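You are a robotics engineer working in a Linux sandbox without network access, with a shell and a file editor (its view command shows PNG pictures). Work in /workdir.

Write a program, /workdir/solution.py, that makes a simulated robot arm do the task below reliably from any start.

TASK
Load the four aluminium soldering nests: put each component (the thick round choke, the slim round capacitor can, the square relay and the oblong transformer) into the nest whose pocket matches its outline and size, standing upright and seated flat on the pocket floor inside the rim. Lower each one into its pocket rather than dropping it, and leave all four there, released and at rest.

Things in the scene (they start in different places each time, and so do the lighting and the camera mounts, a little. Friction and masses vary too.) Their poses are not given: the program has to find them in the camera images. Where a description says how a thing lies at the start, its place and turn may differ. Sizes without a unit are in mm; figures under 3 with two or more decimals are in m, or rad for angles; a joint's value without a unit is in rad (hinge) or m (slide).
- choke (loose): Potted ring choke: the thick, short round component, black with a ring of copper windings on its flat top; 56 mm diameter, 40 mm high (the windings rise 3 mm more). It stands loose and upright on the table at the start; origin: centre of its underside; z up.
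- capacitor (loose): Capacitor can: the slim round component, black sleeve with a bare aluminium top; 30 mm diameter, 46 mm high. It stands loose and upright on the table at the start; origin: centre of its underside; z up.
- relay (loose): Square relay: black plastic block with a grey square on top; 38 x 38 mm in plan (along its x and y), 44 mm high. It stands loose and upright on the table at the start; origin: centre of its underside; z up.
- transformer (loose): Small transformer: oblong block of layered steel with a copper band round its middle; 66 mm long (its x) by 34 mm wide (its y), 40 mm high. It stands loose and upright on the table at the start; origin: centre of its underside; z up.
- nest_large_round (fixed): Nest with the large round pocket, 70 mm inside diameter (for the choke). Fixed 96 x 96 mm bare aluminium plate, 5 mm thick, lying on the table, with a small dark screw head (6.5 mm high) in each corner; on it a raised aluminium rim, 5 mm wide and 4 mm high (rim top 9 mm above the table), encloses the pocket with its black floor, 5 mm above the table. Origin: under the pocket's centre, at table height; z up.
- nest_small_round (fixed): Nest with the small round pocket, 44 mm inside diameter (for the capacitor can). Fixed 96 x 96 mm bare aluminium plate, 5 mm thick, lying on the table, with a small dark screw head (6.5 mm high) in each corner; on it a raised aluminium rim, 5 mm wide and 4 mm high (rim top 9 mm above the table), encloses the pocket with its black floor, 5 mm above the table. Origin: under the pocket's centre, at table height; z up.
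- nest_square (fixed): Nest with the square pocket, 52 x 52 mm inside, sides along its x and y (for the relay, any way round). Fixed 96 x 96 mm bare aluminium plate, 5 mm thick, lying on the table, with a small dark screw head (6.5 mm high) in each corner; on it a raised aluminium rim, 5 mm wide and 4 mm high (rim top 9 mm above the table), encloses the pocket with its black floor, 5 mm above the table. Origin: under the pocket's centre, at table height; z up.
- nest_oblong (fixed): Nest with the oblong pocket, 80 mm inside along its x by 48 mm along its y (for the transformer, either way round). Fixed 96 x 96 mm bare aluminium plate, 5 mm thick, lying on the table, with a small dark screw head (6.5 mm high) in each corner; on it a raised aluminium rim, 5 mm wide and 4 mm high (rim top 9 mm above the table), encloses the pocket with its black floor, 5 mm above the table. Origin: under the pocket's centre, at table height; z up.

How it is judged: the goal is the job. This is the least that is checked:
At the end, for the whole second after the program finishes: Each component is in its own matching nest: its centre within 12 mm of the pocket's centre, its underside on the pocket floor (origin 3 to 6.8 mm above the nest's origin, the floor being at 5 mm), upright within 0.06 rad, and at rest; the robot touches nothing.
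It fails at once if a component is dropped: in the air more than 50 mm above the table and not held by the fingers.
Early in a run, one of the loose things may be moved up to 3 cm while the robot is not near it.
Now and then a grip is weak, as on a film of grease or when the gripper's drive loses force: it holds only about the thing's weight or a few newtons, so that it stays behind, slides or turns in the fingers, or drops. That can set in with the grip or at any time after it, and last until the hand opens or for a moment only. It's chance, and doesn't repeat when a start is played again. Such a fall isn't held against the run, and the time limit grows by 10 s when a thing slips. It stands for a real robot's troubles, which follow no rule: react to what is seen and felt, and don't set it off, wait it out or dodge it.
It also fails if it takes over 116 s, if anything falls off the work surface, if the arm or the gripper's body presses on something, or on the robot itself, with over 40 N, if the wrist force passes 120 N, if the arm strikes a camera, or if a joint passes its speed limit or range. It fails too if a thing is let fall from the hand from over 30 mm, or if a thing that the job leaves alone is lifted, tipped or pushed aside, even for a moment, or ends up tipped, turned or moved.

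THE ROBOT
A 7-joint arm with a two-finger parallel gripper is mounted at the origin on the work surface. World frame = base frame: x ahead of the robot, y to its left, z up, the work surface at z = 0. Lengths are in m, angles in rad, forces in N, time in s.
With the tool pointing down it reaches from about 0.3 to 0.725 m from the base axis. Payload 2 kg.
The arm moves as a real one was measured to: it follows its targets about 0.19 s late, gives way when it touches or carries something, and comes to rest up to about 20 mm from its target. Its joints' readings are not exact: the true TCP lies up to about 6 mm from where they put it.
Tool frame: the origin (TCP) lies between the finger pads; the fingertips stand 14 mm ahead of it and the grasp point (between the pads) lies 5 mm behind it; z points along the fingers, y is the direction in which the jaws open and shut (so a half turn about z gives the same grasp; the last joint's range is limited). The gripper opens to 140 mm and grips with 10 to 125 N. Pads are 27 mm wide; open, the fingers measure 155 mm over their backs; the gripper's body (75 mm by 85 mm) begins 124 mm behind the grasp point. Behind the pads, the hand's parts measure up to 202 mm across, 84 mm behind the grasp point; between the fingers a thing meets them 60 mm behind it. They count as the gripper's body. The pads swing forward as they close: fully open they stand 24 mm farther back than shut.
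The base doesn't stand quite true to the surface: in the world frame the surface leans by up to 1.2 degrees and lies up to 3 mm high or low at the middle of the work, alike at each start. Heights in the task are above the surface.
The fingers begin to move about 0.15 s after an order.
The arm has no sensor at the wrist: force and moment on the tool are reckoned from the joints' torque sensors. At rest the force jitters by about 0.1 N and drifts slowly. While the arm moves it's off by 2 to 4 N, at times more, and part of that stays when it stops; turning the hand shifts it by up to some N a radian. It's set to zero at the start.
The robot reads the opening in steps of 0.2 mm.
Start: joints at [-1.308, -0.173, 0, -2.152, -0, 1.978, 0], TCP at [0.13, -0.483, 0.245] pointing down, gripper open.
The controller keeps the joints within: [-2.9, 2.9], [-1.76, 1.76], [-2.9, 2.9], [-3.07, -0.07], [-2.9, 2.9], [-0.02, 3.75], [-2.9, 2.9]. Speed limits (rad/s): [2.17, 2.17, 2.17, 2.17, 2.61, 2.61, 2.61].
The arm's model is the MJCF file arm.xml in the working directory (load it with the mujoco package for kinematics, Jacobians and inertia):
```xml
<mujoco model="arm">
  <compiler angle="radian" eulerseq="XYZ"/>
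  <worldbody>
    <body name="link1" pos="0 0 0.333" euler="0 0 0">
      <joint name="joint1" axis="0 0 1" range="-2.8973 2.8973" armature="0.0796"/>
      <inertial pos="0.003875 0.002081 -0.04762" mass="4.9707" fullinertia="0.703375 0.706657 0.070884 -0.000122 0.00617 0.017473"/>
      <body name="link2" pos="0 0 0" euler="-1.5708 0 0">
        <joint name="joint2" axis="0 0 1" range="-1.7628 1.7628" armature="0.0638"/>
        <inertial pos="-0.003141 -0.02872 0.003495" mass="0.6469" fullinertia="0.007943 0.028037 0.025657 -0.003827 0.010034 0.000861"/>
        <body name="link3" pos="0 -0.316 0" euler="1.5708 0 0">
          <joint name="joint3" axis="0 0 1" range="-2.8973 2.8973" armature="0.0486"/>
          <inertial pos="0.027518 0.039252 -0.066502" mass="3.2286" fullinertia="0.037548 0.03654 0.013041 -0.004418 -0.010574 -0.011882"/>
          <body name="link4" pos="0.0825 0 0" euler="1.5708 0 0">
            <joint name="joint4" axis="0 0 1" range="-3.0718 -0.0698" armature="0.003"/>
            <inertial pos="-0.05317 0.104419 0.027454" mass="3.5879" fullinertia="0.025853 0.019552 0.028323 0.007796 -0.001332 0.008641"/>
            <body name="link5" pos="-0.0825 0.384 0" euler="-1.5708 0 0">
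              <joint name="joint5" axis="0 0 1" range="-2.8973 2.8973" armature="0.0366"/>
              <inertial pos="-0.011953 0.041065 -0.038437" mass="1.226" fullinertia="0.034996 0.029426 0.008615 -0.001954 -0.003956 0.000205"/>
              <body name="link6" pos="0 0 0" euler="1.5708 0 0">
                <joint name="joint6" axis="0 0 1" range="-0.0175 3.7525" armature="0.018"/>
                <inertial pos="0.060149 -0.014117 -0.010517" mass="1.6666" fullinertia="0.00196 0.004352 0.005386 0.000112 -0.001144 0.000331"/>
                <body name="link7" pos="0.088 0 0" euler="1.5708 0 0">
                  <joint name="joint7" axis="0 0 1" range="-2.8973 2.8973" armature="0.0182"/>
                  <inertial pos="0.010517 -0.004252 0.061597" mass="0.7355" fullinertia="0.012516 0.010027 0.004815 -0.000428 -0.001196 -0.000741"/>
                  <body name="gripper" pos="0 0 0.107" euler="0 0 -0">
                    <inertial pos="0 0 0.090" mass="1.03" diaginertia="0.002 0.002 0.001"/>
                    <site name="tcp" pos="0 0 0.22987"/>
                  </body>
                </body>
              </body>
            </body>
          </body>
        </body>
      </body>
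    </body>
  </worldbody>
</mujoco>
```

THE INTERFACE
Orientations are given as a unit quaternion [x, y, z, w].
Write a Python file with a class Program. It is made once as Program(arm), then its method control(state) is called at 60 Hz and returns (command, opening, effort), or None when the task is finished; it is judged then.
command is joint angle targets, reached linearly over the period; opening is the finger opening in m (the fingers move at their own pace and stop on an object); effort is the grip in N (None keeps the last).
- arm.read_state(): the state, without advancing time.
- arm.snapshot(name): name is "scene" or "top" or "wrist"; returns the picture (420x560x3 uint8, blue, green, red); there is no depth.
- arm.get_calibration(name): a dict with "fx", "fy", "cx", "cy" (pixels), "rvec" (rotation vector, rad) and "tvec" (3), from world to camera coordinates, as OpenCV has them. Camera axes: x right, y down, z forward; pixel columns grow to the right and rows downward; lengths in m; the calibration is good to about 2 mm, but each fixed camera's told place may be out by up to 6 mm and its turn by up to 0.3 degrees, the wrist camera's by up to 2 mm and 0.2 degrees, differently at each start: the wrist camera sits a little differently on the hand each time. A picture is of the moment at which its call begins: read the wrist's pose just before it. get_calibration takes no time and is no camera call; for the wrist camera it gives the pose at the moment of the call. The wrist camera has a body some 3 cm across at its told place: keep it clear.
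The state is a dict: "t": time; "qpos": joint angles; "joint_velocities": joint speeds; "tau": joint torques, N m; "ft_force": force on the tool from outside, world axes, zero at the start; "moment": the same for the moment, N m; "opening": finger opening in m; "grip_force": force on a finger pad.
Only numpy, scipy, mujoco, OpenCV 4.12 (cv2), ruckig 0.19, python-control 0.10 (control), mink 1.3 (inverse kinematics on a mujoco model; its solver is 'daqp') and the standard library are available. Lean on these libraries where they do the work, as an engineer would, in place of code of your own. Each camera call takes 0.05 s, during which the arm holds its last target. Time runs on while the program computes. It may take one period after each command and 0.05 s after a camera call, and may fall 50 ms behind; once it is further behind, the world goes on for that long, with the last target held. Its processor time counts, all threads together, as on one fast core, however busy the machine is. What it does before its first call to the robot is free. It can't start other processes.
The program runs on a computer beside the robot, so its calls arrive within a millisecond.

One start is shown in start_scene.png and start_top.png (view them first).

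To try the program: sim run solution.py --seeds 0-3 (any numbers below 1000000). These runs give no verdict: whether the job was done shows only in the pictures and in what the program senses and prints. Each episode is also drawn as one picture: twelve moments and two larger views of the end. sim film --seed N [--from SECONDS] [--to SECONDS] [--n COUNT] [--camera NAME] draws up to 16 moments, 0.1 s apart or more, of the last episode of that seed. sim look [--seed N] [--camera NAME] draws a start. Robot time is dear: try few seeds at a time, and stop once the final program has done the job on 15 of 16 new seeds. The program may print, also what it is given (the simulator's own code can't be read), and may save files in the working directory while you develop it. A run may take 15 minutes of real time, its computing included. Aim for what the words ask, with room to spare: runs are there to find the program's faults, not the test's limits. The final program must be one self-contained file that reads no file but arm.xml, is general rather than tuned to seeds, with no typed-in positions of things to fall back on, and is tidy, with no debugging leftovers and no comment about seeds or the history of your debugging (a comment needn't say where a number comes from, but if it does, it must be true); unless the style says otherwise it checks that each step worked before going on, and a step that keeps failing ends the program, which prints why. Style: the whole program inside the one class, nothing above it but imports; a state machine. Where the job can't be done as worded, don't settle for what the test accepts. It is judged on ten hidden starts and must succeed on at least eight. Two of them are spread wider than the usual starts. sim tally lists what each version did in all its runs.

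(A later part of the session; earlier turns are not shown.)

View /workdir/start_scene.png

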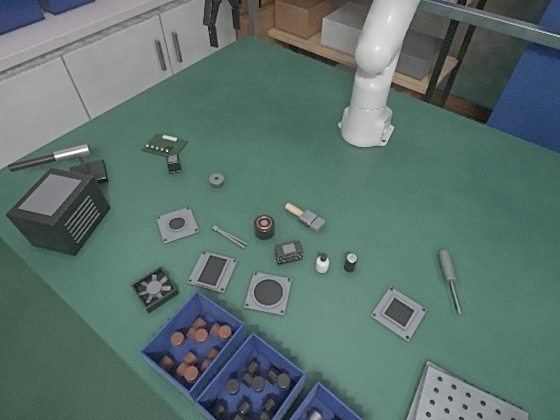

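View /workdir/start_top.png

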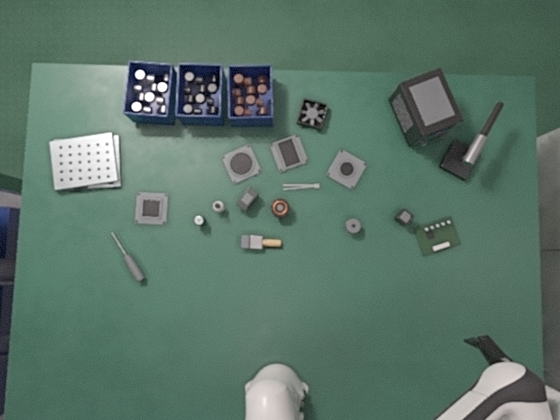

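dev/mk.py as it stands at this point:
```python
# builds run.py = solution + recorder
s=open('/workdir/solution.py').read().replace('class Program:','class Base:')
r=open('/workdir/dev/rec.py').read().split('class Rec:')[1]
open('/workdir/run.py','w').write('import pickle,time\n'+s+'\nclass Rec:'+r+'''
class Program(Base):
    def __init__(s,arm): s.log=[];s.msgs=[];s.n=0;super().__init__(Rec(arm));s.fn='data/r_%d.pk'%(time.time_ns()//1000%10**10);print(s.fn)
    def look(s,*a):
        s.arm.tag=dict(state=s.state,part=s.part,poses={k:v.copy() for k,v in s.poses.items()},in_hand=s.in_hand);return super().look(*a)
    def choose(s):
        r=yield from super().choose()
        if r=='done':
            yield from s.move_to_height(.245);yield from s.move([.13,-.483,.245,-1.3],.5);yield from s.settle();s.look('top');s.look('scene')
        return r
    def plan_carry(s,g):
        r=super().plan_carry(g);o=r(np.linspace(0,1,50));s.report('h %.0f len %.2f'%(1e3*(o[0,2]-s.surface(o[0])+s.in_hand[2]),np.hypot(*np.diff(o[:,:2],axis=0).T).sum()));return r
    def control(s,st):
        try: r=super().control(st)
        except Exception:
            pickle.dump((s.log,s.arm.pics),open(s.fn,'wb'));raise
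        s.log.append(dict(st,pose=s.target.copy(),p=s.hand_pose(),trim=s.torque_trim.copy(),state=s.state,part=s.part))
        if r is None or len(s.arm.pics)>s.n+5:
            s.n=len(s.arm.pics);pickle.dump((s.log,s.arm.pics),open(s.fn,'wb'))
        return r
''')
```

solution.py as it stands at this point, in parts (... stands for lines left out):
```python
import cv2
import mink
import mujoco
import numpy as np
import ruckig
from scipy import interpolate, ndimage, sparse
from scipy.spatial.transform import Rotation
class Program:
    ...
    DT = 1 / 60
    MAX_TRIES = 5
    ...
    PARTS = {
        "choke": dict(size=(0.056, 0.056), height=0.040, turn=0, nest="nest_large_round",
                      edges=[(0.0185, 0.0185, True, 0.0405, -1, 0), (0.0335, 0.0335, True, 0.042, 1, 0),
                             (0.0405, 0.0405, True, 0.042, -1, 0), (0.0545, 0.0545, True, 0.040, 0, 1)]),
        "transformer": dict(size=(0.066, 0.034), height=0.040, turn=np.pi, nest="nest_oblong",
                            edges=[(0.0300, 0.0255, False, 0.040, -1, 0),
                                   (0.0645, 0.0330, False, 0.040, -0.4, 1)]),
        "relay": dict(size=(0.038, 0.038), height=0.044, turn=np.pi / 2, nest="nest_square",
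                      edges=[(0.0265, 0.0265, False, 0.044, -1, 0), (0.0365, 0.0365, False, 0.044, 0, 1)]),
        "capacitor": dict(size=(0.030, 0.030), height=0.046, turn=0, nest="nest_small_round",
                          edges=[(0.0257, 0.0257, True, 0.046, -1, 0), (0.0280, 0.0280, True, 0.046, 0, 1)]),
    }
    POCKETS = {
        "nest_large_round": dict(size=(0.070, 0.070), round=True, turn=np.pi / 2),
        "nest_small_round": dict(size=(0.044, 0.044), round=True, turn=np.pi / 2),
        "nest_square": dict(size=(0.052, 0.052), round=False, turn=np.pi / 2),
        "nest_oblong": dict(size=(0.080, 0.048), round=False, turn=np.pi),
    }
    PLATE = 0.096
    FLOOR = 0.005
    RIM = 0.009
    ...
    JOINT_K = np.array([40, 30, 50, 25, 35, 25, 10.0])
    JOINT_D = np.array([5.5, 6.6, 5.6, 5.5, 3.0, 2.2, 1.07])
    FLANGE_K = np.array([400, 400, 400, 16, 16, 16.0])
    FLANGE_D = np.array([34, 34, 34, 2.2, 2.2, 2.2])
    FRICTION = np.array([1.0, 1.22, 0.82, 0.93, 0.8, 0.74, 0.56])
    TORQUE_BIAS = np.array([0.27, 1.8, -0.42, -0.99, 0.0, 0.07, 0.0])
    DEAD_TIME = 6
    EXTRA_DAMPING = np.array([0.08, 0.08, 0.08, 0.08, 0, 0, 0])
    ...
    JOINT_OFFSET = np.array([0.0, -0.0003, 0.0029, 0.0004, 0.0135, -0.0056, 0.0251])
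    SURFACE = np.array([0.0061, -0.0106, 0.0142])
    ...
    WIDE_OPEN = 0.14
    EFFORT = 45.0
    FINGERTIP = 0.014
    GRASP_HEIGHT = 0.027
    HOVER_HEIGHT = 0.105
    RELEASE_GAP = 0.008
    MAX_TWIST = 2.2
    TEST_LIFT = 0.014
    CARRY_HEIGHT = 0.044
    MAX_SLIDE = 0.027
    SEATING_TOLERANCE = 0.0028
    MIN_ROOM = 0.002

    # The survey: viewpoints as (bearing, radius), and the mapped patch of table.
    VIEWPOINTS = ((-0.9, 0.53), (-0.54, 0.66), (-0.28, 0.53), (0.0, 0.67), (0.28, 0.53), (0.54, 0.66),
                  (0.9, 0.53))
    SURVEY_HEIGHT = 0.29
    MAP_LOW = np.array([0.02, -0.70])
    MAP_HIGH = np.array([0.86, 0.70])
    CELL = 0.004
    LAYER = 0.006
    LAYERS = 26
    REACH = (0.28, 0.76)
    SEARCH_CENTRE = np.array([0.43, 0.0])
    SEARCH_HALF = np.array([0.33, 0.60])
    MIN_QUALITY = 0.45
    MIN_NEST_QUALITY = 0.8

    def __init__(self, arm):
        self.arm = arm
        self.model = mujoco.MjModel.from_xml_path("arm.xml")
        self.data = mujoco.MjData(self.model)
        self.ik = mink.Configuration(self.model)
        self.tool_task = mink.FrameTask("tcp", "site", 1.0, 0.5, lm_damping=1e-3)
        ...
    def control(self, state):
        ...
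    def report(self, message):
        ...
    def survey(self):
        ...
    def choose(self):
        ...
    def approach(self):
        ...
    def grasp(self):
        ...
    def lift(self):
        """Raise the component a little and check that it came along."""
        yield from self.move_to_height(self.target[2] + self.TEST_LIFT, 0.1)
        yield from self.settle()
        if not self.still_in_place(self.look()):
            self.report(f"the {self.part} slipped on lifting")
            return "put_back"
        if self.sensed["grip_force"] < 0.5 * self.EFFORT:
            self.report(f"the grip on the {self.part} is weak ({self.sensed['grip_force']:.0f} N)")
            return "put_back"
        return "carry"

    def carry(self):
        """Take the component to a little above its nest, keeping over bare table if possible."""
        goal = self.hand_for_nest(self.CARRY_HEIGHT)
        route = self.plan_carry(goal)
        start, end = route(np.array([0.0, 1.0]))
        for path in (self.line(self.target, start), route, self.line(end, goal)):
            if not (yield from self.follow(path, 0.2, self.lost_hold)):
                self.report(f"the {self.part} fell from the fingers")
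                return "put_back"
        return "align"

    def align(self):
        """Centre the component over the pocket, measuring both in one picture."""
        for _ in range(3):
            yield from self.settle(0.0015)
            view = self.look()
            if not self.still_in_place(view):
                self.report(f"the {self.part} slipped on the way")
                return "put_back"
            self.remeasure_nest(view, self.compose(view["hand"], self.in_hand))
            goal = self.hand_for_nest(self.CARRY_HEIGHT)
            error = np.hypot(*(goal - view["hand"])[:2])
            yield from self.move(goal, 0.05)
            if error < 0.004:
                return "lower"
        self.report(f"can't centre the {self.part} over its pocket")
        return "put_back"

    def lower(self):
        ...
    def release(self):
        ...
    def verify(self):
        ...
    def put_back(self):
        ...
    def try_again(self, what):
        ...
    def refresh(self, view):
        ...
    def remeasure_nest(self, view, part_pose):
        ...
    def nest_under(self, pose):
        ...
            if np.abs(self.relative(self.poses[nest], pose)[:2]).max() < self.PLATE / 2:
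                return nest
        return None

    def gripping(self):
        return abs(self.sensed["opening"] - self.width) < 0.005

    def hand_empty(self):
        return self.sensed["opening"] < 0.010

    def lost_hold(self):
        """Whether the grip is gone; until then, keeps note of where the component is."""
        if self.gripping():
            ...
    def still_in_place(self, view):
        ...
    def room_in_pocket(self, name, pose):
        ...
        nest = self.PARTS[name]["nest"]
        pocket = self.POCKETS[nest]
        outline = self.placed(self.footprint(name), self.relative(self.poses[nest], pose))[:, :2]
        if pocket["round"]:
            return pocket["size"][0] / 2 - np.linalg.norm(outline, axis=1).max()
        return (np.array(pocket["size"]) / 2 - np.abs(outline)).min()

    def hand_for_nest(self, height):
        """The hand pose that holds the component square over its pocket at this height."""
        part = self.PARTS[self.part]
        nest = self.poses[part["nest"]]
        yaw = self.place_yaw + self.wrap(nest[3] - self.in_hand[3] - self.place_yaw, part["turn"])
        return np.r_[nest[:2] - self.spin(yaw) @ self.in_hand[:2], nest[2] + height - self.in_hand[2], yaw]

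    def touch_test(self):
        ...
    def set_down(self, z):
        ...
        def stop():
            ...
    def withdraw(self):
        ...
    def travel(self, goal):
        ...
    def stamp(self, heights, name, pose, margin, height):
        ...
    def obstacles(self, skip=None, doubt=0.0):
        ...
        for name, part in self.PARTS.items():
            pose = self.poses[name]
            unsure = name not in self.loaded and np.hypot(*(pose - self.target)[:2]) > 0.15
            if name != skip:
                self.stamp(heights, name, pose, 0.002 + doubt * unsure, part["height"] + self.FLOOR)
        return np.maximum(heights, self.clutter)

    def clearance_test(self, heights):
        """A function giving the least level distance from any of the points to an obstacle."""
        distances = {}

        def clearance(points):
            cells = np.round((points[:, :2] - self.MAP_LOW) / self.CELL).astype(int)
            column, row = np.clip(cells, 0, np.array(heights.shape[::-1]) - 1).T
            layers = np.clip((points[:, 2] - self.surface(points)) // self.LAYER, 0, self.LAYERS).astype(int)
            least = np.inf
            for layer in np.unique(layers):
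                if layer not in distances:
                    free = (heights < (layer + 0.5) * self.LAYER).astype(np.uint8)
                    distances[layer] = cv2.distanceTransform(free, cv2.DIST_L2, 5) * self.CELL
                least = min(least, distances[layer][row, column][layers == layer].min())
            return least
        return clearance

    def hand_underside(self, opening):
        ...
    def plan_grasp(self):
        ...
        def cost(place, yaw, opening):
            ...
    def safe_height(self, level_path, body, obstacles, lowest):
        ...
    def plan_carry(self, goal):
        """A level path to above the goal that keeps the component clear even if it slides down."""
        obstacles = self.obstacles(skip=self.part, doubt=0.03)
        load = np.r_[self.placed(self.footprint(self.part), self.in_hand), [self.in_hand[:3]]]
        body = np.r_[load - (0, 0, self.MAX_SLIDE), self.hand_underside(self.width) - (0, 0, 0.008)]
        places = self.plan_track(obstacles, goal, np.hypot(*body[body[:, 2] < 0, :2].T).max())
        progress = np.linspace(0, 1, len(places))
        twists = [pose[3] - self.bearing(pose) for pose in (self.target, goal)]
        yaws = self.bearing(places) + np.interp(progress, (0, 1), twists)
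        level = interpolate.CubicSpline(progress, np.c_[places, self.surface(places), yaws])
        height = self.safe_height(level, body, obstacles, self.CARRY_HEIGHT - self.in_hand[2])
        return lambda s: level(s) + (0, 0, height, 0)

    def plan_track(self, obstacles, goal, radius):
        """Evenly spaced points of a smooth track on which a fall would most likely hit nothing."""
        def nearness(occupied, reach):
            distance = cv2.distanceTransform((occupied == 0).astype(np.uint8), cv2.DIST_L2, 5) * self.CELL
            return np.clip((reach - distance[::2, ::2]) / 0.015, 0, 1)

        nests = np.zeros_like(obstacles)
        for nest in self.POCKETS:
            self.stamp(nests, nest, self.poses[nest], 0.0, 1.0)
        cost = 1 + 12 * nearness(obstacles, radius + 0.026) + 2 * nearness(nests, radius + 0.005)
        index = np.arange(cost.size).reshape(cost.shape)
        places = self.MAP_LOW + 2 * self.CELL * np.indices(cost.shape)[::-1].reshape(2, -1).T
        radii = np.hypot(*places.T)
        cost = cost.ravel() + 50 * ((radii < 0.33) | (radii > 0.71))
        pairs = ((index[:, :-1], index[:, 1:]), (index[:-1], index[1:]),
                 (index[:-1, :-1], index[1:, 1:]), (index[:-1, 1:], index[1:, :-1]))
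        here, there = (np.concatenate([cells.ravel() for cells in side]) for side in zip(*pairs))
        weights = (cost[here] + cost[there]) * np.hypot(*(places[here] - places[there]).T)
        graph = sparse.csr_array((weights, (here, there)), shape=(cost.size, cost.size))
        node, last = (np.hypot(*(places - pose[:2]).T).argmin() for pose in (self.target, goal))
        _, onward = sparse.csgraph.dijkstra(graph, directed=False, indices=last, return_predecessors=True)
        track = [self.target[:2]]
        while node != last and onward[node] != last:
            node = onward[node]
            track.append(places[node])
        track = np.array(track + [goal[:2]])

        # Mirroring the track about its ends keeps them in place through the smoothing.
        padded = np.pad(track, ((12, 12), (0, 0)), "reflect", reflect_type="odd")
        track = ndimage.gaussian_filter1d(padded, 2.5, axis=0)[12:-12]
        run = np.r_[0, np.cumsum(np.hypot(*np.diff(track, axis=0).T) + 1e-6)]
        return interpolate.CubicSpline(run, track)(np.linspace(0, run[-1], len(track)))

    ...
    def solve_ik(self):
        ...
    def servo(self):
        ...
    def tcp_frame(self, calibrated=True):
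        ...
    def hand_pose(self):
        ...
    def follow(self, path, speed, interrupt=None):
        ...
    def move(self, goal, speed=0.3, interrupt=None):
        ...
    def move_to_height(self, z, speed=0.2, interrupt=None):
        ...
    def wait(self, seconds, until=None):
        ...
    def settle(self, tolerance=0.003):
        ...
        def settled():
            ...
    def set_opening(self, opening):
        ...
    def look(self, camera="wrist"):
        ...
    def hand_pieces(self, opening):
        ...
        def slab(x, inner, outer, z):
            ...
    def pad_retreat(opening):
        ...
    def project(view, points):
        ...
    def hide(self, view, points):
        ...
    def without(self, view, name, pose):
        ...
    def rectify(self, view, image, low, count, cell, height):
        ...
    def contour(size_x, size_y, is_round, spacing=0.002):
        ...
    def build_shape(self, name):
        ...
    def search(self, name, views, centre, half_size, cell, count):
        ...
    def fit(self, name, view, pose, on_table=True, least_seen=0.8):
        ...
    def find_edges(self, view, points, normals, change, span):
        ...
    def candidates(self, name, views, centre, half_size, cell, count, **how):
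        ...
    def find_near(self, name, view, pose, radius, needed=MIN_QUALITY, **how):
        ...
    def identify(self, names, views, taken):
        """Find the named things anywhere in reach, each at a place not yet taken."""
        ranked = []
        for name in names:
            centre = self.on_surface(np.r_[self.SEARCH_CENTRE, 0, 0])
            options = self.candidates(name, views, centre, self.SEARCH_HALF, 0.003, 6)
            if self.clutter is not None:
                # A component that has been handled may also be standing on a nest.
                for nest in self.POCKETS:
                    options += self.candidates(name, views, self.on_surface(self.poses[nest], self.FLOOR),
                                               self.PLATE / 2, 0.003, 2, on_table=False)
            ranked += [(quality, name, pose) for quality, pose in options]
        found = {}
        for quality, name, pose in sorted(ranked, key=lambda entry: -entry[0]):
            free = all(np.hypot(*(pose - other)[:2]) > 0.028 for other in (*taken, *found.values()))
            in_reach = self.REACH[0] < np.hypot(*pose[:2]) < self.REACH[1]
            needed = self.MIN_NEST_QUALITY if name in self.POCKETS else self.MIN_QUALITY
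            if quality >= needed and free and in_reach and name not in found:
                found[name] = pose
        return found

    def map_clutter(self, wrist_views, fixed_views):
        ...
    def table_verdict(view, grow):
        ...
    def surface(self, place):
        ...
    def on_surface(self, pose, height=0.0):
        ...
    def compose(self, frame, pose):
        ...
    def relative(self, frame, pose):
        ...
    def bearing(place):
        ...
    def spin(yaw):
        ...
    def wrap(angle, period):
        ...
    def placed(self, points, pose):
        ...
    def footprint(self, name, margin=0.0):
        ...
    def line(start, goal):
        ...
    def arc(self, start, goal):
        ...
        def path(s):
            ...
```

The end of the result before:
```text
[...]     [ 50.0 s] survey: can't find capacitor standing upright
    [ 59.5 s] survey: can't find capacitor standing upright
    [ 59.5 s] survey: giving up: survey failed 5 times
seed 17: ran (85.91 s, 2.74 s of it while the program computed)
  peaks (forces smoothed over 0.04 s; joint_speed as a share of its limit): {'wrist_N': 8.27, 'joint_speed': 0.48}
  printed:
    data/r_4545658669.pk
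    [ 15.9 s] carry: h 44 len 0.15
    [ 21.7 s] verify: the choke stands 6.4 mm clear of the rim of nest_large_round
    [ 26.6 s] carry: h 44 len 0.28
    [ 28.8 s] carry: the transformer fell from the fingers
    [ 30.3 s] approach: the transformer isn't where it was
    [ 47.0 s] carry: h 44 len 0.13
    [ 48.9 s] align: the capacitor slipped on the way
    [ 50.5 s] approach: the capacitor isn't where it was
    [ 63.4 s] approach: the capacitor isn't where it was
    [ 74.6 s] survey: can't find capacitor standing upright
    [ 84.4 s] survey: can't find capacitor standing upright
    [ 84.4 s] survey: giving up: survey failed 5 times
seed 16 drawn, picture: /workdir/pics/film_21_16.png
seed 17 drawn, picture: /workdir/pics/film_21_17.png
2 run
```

```bash
cd /workdir; python - <<'E'
import pickle,cv2,numpy as np
T=[]
for f in ('data/r_4545765598.pk','data/r_4545658669.pk'):
    l,P=pickle.load(open(f,'rb'))
    for p in P:
        if p['tag']['state'] in('approach','align') and p['st']['t']>19 and p['tag']['part']!='choke':
            i=p['img'].copy();cv2.putText(i,'%.1f %s'%(p['st']['t'],p['tag']['part']),(3,15),0,.6,(255,255,255));T.append(i)
while len(T)%3:T.append(T[0]*0)
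cv2.imwrite('m.png',np.vstack([np.hstack(T[i:i+3]) for i in range(0,len(T),3)]))
E
sim film --seed 16 --from 17.7 --to 18.8 --n 12 --camera wrist
```

View /workdir/m.png

```text
picture: /workdir/pics/part_0_16.png
```

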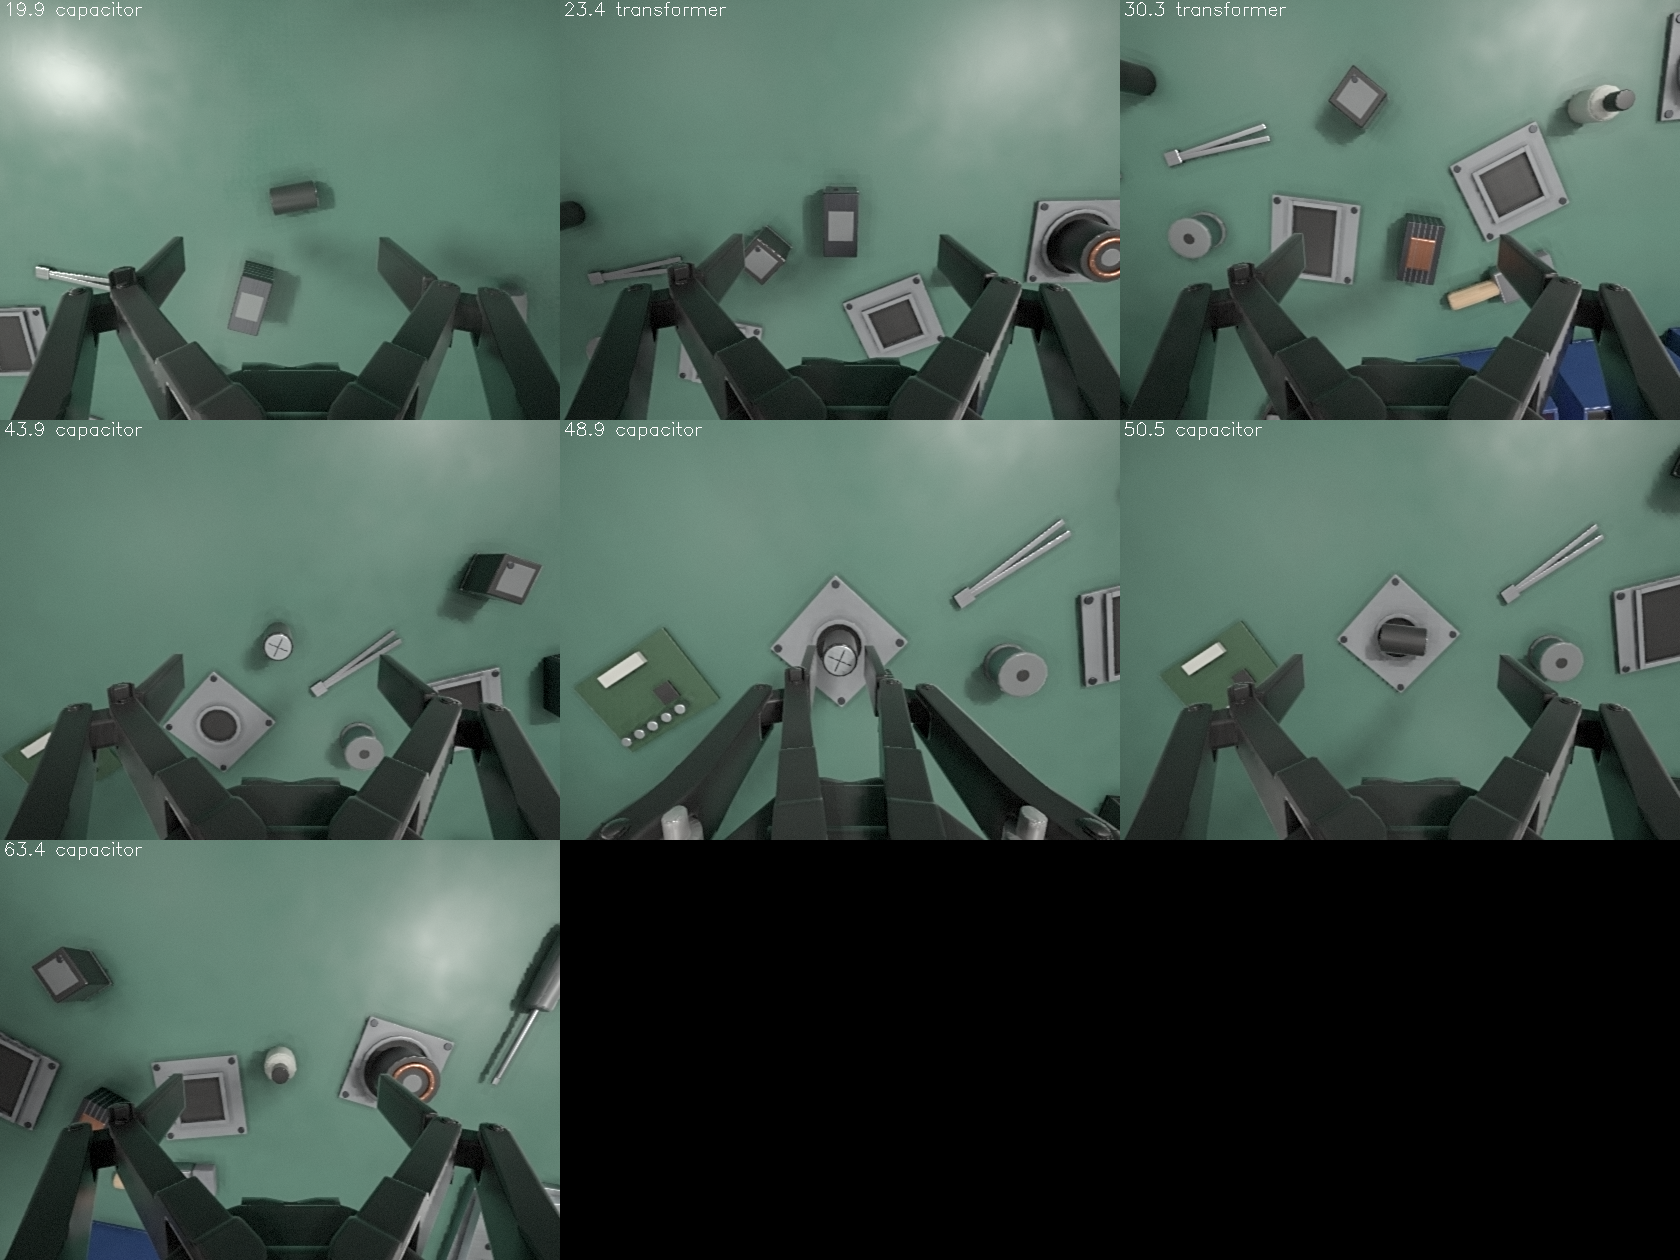

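View /workdir/pics/part_0_16.png

```bash
cd /workdir; python - <<'E'
import pickle,cv2,numpy as np
np.set_printoptions(precision=1,suppress=True)
for f,a,b in (('data/r_4545765598.pk',17.8,18.5),('data/r_4545658669.pk',28.3,28.9),('data/r_4545658669.pk',48.7,49.5),('data/r_3809874146.pk',13.15,13.4),('data/r_4029507395.pk',35.0,35.7),('data/r_4029507395.pk',23.8,24.1)):
    l,P=pickle.load(open(f,'rb'));print(f)
    for x in [x for x in l if a<x['t']<b][::2]:print('%.2f %s %.1f %.1f'%(x['t'],x['state'],x['opening']*1e3,x['grip_force']),x['p'][:3]*1e3,x['ft_force'])
E
```

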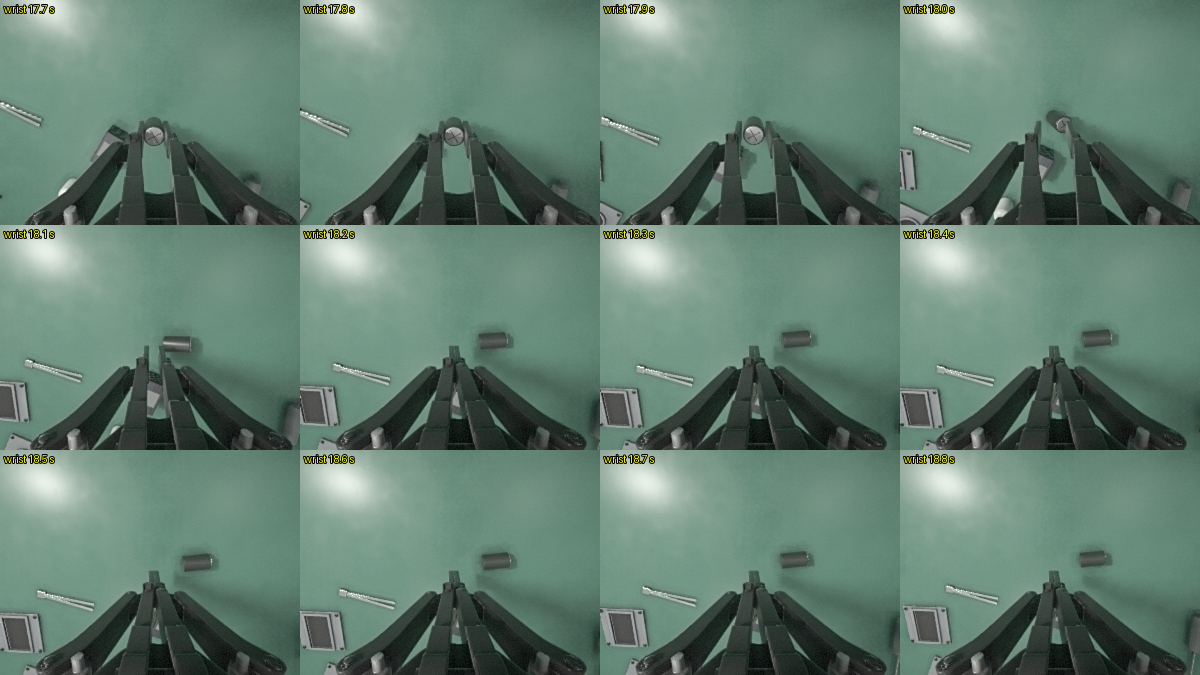

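```text
data/r_4545765598.pk
17.82 carry 28.0 44.1 [310.8 213.4  78.4] [ 1.1  3.6 -0.9]
17.85 carry 28.0 44.1 [309.6 206.8  78.2] [ 1.   3.9 -1.4]
17.88 carry 30.3 1.7 [309.  200.2  78.1] [ 2.   2.7 -0.8]
17.92 carry 36.7 0.0 [309.  193.6  78. ] [ 1.5  3.  -0.4]
17.95 carry 37.9 0.0 [309.4 187.1  78. ] [ 2.1  2.9 -0.6]
17.98 carry 37.9 0.0 [310.1 180.6  78. ] [ 1.3  3.  -0.2]
18.02 carry 35.6 0.0 [311.1 174.2  78.1] [0.8 2.7 1. ]
18.05 carry 28.2 0.0 [312.4 167.8  78.1] [1.4 3.4 0.9]
18.08 carry 19.9 0.0 [313.9 161.8  78. ] [1.4 3.3 0.9]
18.12 carry 11.5 0.0 [315.7 156.2  77.9] [1.8 2.9 1. ]
18.15 carry 3.2 0.0 [317.3 151.3  77.6] [1.9 2.  1.9]
18.18 carry 0.2 0.0 [319.  147.3  77.3] [2.9 1.7 1. ]
18.22 carry 0.0 0.0 [320.4 144.2  77. ] [ 2.   1.3 -0.8]
18.25 carry 0.0 0.0 [321.4 141.8  76.7] [ 2.7  1.5 -0.4]
18.28 carry 0.0 0.0 [322.1 140.2  76.5] [3.1 1.2 0.1]
18.32 carry 0.0 0.0 [322.5 139.3  76.3] [ 2.8  2.  -0.1]
18.35 put_back 0.0 0.0 [322.7 138.7  76.3] [ 2.8  2.2 -0.5]
18.38 put_back 0.0 0.0 [322.8 138.6  76.3] [ 2.8  2.5 -0.2]
18.42 put_back 0.0 0.0 [322.8 138.6  76.3] [ 2.1  3.3 -0.2]
18.45 put_back 0.0 0.0 [322.8 138.6  76.3] [ 2.4  2.6 -0.4]
18.48 put_back 0.0 0.0 [322.9 138.6  76.5] [ 2.2  3.  -1. ]
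data/r_4545658669.pk
28.32 carry 32.3 45.7 [590.   45.6  71.3] [-2.2 -1.  -1.5]
28.35 carry 32.3 45.7 [595.8  42.1  71.2] [-1.6  0.5 -1.4]
28.38 carry 34.6 1.5 [601.3  38.3  71.1] [-2.   0.7  0.3]
28.42 carry 40.9 0.0 [606.7  34.   71.3] [-0.6  0.4 -1.4]
28.45 carry 41.8 0.0 [611.5  28.9  71.7] [ 0.4  1.3 -0.3]
28.48 carry 42.0 0.0 [615.4  23.1  72.4] [0.7 1.3 1.1]
28.52 carry 39.7 0.0 [618.2  16.8  73. ] [0.  0.4 1.6]
28.55 carry 32.1 0.0 [619.8  10.3  73.5] [-0.1  0.3  0.3]
28.58 carry 23.8 0.0 [620.6   4.   73.7] [-0.  -0.2  0.4]
28.62 carry 15.5 0.0 [620.9  -2.   73.7] [-0.5 -0.7  1.2]
28.65 carry 7.2 0.0 [620.8  -7.3  73.4] [-0.9 -0.9  1. ]
28.68 carry 0.9 0.0 [620.6 -11.8  72.9] [-0.4 -0.7  1.3]
28.72 carry 0.0 0.0 [620.4 -15.3  72.5] [-0.4 -1.   1.2]
28.75 carry 0.0 0.0 [620.1 -18.   72.2] [-0.3 -0.9  0.8]
28.78 carry 0.0 0.0 [620.  -19.7  72. ] [-0.3 -1.3 -0.2]
28.82 carry 0.0 0.0 [620.  -20.8  72. ] [-0.8 -1.   0.3]
28.85 put_back 0.0 0.0 [619.9 -21.3  72. ] [-0.5 -0.7  0.9]
28.88 put_back 0.0 0.0 [619.9 -21.4  72. ] [-0.6 -0.6 -0. ]
data/r_4545658669.pk
48.72 carry 28.0 44.3 [ 492.2 -315.2   67.3] [-0.9 -1.9 -0. ]
48.75 align 28.0 44.3 [ 492.2 -315.9   67.3] [-0.7 -1.6  0.1]
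48.78 align 28.0 44.3 [ 492.2 -316.1   67.3] [-1.4 -1.3  0.3]
48.82 align 33.7 0.0 [ 492.2 -316.1   67.3] [-0.9 -0.9  1.1]
48.85 align 37.7 0.0 [ 492.2 -316.    67.3] [-0.6 -1.   1.2]
48.88 put_back 37.9 0.0 [ 492.2 -316.    67.3] [-0.8 -1.1  0.9]
48.97 put_back 19.9 1.3 [ 492.5 -316.    67.5] [-2.  -0.5  3.4]
49.00 put_back 11.5 0.0 [ 492.7 -316.2   67.9] [-1.1 -0.9  1.4]
49.03 put_back 3.5 15.2 [ 492.8 -316.2   68. ] [-1.5 -0.2  4.2]
49.07 put_back 1.6 25.4 [ 493.  -316.3   68.2] [-0.5  0.1  4. ]
49.10 put_back 1.4 23.6 [ 493.2 -316.2   68.5] [-0.4  0.2  3.6]
49.13 put_back 1.4 21.5 [ 493.4 -316.2   68.8] [-0.4  0.1  3. ]
49.17 put_back 1.2 17.7 [ 493.5 -316.3   69.3] [-0.  -0.3  1.6]
49.20 put_back 0.5 3.9 [ 493.4 -316.2   69.8] [-0.6 -0.9  0.1]
49.23 put_back 0.0 0.0 [ 493.  -315.9   70.6] [-0.6 -0.3 -0.1]
49.27 put_back 0.0 0.0 [ 492.8 -315.8   71.9] [-0.7  0.1 -0.3]
49.30 put_back 0.0 0.0 [ 492.6 -315.7   74. ] [-0.7 -0.4 -0. ]
49.33 put_back 0.0 0.0 [ 492.6 -315.7   76.6] [-0.2 -0.8  0.5]
49.37 put_back 0.0 0.0 [ 492.8 -315.8   79.8] [-1.2 -0.6  0.9]
49.40 put_back 0.0 0.0 [ 493.  -315.9   83.3] [-0.2 -0.7  1.2]
49.43 put_back 0.0 0.0 [ 493.1 -316.    87. ] [-0.1 -0.1  1.3]
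49.47 put_back 0.0 0.0 [ 493.2 -316.    90.6] [-0.1 -0.4  0.9]
data/r_3809874146.pk
13.17 carry 36.5 44.9 [411.5 200.5  54.3] [-0.4  0.3 -1.2]
13.20 carry 37.7 13.4 [411.6 200.5  54.4] [-0.7  0.2 -1.8]
13.23 carry 37.7 8.7 [411.7 200.6  54.8] [-0.8  0.3 -1.8]
13.27 carry 36.0 52.7 [412.  200.8  55.6] [-0.4  0.7 -3.7]
13.30 carry 36.0 52.0 [412.2 200.8  57.1] [-0.5  0.6 -2.7]
13.33 carry 36.0 52.0 [412.4 200.9  59.5] [-0.1  0.1 -3.1]
13.37 carry 36.0 52.0 [412.6 201.   62.7] [-0.1  0.2 -3.1]
data/r_4029507395.pk
35.01 grasp 53.6 46.3 [ 504.9 -261.1   25.6] [-1.3  0.6 -1.9]
35.04 grasp 53.6 46.3 [ 504.5 -260.9   25.1] [-0.9  0.1 -1.9]
35.08 grasp 53.6 46.4 [ 504.4 -260.8   24.8] [-0.9 -0.1 -0.4]
35.11 grasp 53.6 46.6 [ 504.4 -260.8   24.8] [-1.1 -0.3  1.1]
35.19 lift 55.0 19.5 [ 504.4 -260.8   24.8] [-1.3 -0.3 -0.8]
35.23 lift 55.0 17.2 [ 504.4 -260.8   24.8] [-1.1 -0.4 -1.3]
35.26 lift 55.0 16.6 [ 504.4 -260.8   24.8] [-1.  -0.3 -1.2]
35.29 lift 55.0 16.5 [ 504.4 -260.8   24.8] [-1.2 -0.3 -1.3]
35.33 lift 55.0 16.5 [ 504.4 -260.8   24.8] [-1.  -0.5 -1.3]
35.36 lift 55.0 16.4 [ 504.4 -260.8   24.9] [-1.3 -0.4 -2.2]
35.39 lift 55.0 16.3 [ 504.4 -260.8   25.3] [-1.2 -0.5 -2.7]
35.42 lift 55.0 16.2 [ 504.3 -260.8   26. ] [-1.3 -0.6 -2.5]
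35.46 lift 55.0 15.9 [ 504.2 -260.8   27. ] [-0.8 -0.4 -2.9]
35.49 lift 53.4 52.8 [ 504.1 -260.7   28.4] [-0.6 -0.3 -4.9]
35.52 lift 53.4 51.8 [ 504.  -260.6   29.9] [-1.3  0.3 -2.6]
35.56 lift 53.4 51.8 [ 504.  -260.6   31.5] [-0.8  0.1 -1.8]
35.59 lift 53.4 51.8 [ 503.9 -260.6   33. ] [-0.8  0.1 -1.8]
35.62 lift 53.4 51.8 [ 503.8 -260.6   34.2] [-0.8  0.3 -1.2]
35.66 lift 53.4 51.9 [ 503.7 -260.5   35. ] [-1.1  0.2 -1.6]
35.69 lift 53.4 51.9 [ 503.6 -260.4   35.6] [-1.4  0.3 -1.7]
data/r_4029507395.pk
23.81 lift 28.0 44.1 [465.8   7.5  41. ] [ 1.9  0.1 -1.4]
23.84 lift 28.4 32.1 [465.7   7.5  41. ] [ 1.2 -0.  -2.3]
23.93 carry 28.6 24.3 [465.7   7.5  41. ] [ 1.3 -0.  -2.4]
23.96 carry 28.9 24.0 [465.8   7.5  41. ] [ 1.4 -0.  -2. ]
23.99 carry 28.9 24.0 [465.8   7.5  41. ] [ 1.1 -0.  -2.5]
24.02 carry 28.9 24.0 [465.8   7.5  41. ] [ 1.2 -0.1 -2.4]
24.06 carry 28.9 24.0 [465.8   7.6  41.3] [ 1.1 -0.1 -2.8]
24.09 carry 28.9 24.0 [465.9   7.6  41.9] [ 1.1  0.1 -3.1]
```

```bash
cd /workdir; python - <<'E'
exec(open('dev/ed.py').read())
between('    def carry(self)','    def align','''    def carry(self):
        """Take the component to a little above its nest, keeping over bare table if possible."""
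        goal = self.hand_for_nest(self.carry_height())
        route = self.plan_carry(goal)
        bare_ahead = self.landing_test(route)

        def trouble():
            return self.lost_hold() or (self.grip_weak() and bare_ahead())
        start, end = route(np.array([0.0, 1.0]))
        for path in (self.line(self.target, start), route, self.line(end, goal)):
            if not (yield from self.follow(path, 0.2, trouble)):
                self.report(f"the grip on the {self.part} {'weakened' if self.gripping() else 'was lost'}")
                return "put_back"
        return "align"

''')
rep('if self.sensed["grip_force"] < 0.5 * self.EFFORT:','if self.grip_weak():')
rep('''    def hand_empty(''','''    def grip_weak(self):
        return self.sensed["grip_force"] < 0.7 * self.EFFORT

    def hand_empty(''')
rep('''    def hand_for_nest(''','''    def slide_room(self):
        """How far the component can slide down before it leaves the pads."""
        return self.PARTS[self.part]["height"] - (self.GRASP_HEIGHT - self.FINGERTIP)

    def carry_height(self):
        """The least height of the underside at which a slid component still clears the rims."""
        return self.slide_room() + self.RIM + 0.004

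    def hand_for_nest(''')
rep('self.CARRY_HEIGHT','self.carry_height()',2)
rep('self.MAX_SLIDE','self.slide_room()')
rep('''    CARRY_HEIGHT = 0.044
    MAX_SLIDE = 0.027
''','')
rep('''        nests = np.zeros_like(obstacles)
        for nest in self.POCKETS:
            self.stamp(nests, nest, self.poses[nest], 0.0, 1.0)
        cost = 1 + 12 * nearness(obstacles, radius + 0.026) + 2 * nearness(nests, radius + 0.005)''','''        cost = 1 + 12 * nearness(obstacles, radius + 0.026) + 2 * nearness(self.nest_map(), radius + 0.005)''')
rep('''    def clearance_test(''','''    def nest_map(self):
        heights = np.zeros_like(self.clutter)
        for nest in self.POCKETS:
            self.stamp(heights, nest, self.poses[nest], 0.0, self.RIM)
        return heights

    def clearance_test(''')
rep('''    def plan_track(''','''    def landing_test(self, route):
        """A test for room to set the component down anywhere within braking distance."""
        clearance = self.clearance_test(np.maximum(self.obstacles(skip=self.part), self.nest_map()))
        places = np.array([self.on_surface(pose) for pose in route(np.linspace(0, 1, 150))])
        needed = max(self.PARTS[self.part]["size"]) / 2 + 0.025

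        def bare_ahead():
            distances = np.hypot(*(places - self.target)[:, :2].T)
            here = distances.argmin()
            return clearance(places[here:][distances[here:] < 0.055]) > needed
        return bare_ahead

    def plan_track(''')
rep('''    MIN_NEST_QUALITY = 0.8
''','''    MIN_PART_QUALITY = 0.55
    MIN_NEST_QUALITY = 0.8
''')
rep('if name in self.POCKETS else self.MIN_QUALITY','if name in self.POCKETS else self.MIN_PART_QUALITY')
save()
E
python dev/mk.py; cp run.py run_drop.py; cat >> run_drop.py <<'E'
Rec0=Program
class Program(Rec0):
    dropped=None
    def control(s,st):
        r=super().control(st)
        if s.dropped is None:s.dropped={}
        if r and s.state=='carry':
            t=s.dropped.setdefault(s.part,st['t']+1.2)
            if t<st['t']<t+.3 and s.part=='choke':return r[0],s.width+.008,r[2]
        if r and s.part=='capacitor' and s.tries['capacitor']==1 and st['t']>s.dropped.get('capacitor',1e9):return r[0],r[1],10
        return r
E
sim run run_drop.py --seeds 10,12
```

```text
seed 10: ran (77.84 s, 3.14 s of it while the program computed)
  peaks (forces smoothed over 0.04 s; joint_speed as a share of its limit): {'wrist_N': 11.35, 'joint_speed': 0.64}
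  printed:
    data/r_4741172697.pk
    [ 17.2 s] carry: h 40 len 0.92
    [ 26.8 s] verify: the transformer stands 4.5 mm clear of the rim of nest_oblong
    [ 31.6 s] carry: h 46 len 0.65
    [ 40.0 s] verify: the capacitor stands 5.2 mm clear of the rim of nest_small_round
    [ 44.9 s] carry: h 40 len 1.01
    [ 46.7 s] carry: the grip on the choke was lost
    [ 48.3 s] approach: the choke has moved
    [ 52.3 s] carry: h 40 len 0.89
    [ 61.5 s] verify: the choke stands 5.7 mm clear of the rim of nest_large_round
    [ 66.1 s] carry: h 44 len 0.27
    [ 72.3 s] verify: the relay stands 5.3 mm clear of the rim of nest_square
    [ 72.6 s] choose: all four components are seated
seed 12: ran (93.8 s, 3.45 s of it while the program computed)
  peaks (forces smoothed over 0.04 s; joint_speed as a share of its limit): {'wrist_N': 9.04, 'joint_speed': 0.6}
  printed:
    data/r_4741195199.pk
    [ 16.5 s] carry: h 44 len 0.66
    [ 24.8 s] verify: the relay stands 6.3 mm clear of the rim of nest_square
    [ 29.6 s] carry: h 40 len 0.32
    [ 36.2 s] verify: the transformer stands 4.7 mm clear of the rim of nest_oblong
    [ 41.5 s] lift: the capacitor slipped on lifting
    [ 48.1 s] carry: h 46 len 0.33
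    [ 54.8 s] verify: the capacitor stands 4.9 mm clear of the rim of nest_small_round
    [ 59.4 s] carry: h 40 len 0.70
    [ 61.2 s] carry: the grip on the choke was lost
    [ 63.0 s] approach: the choke isn't where it was
    [ 80.2 s] carry: h 40 len 0.57
    [ 87.9 s] verify: the choke stands 5.9 mm clear of the rim of nest_large_round
    [ 88.0 s] choose: all four components are seated
seed 10 drawn, picture: /workdir/pics/film_23_10.png
seed 12 drawn, picture: /workdir/pics/film_23_12.png
2 run
```

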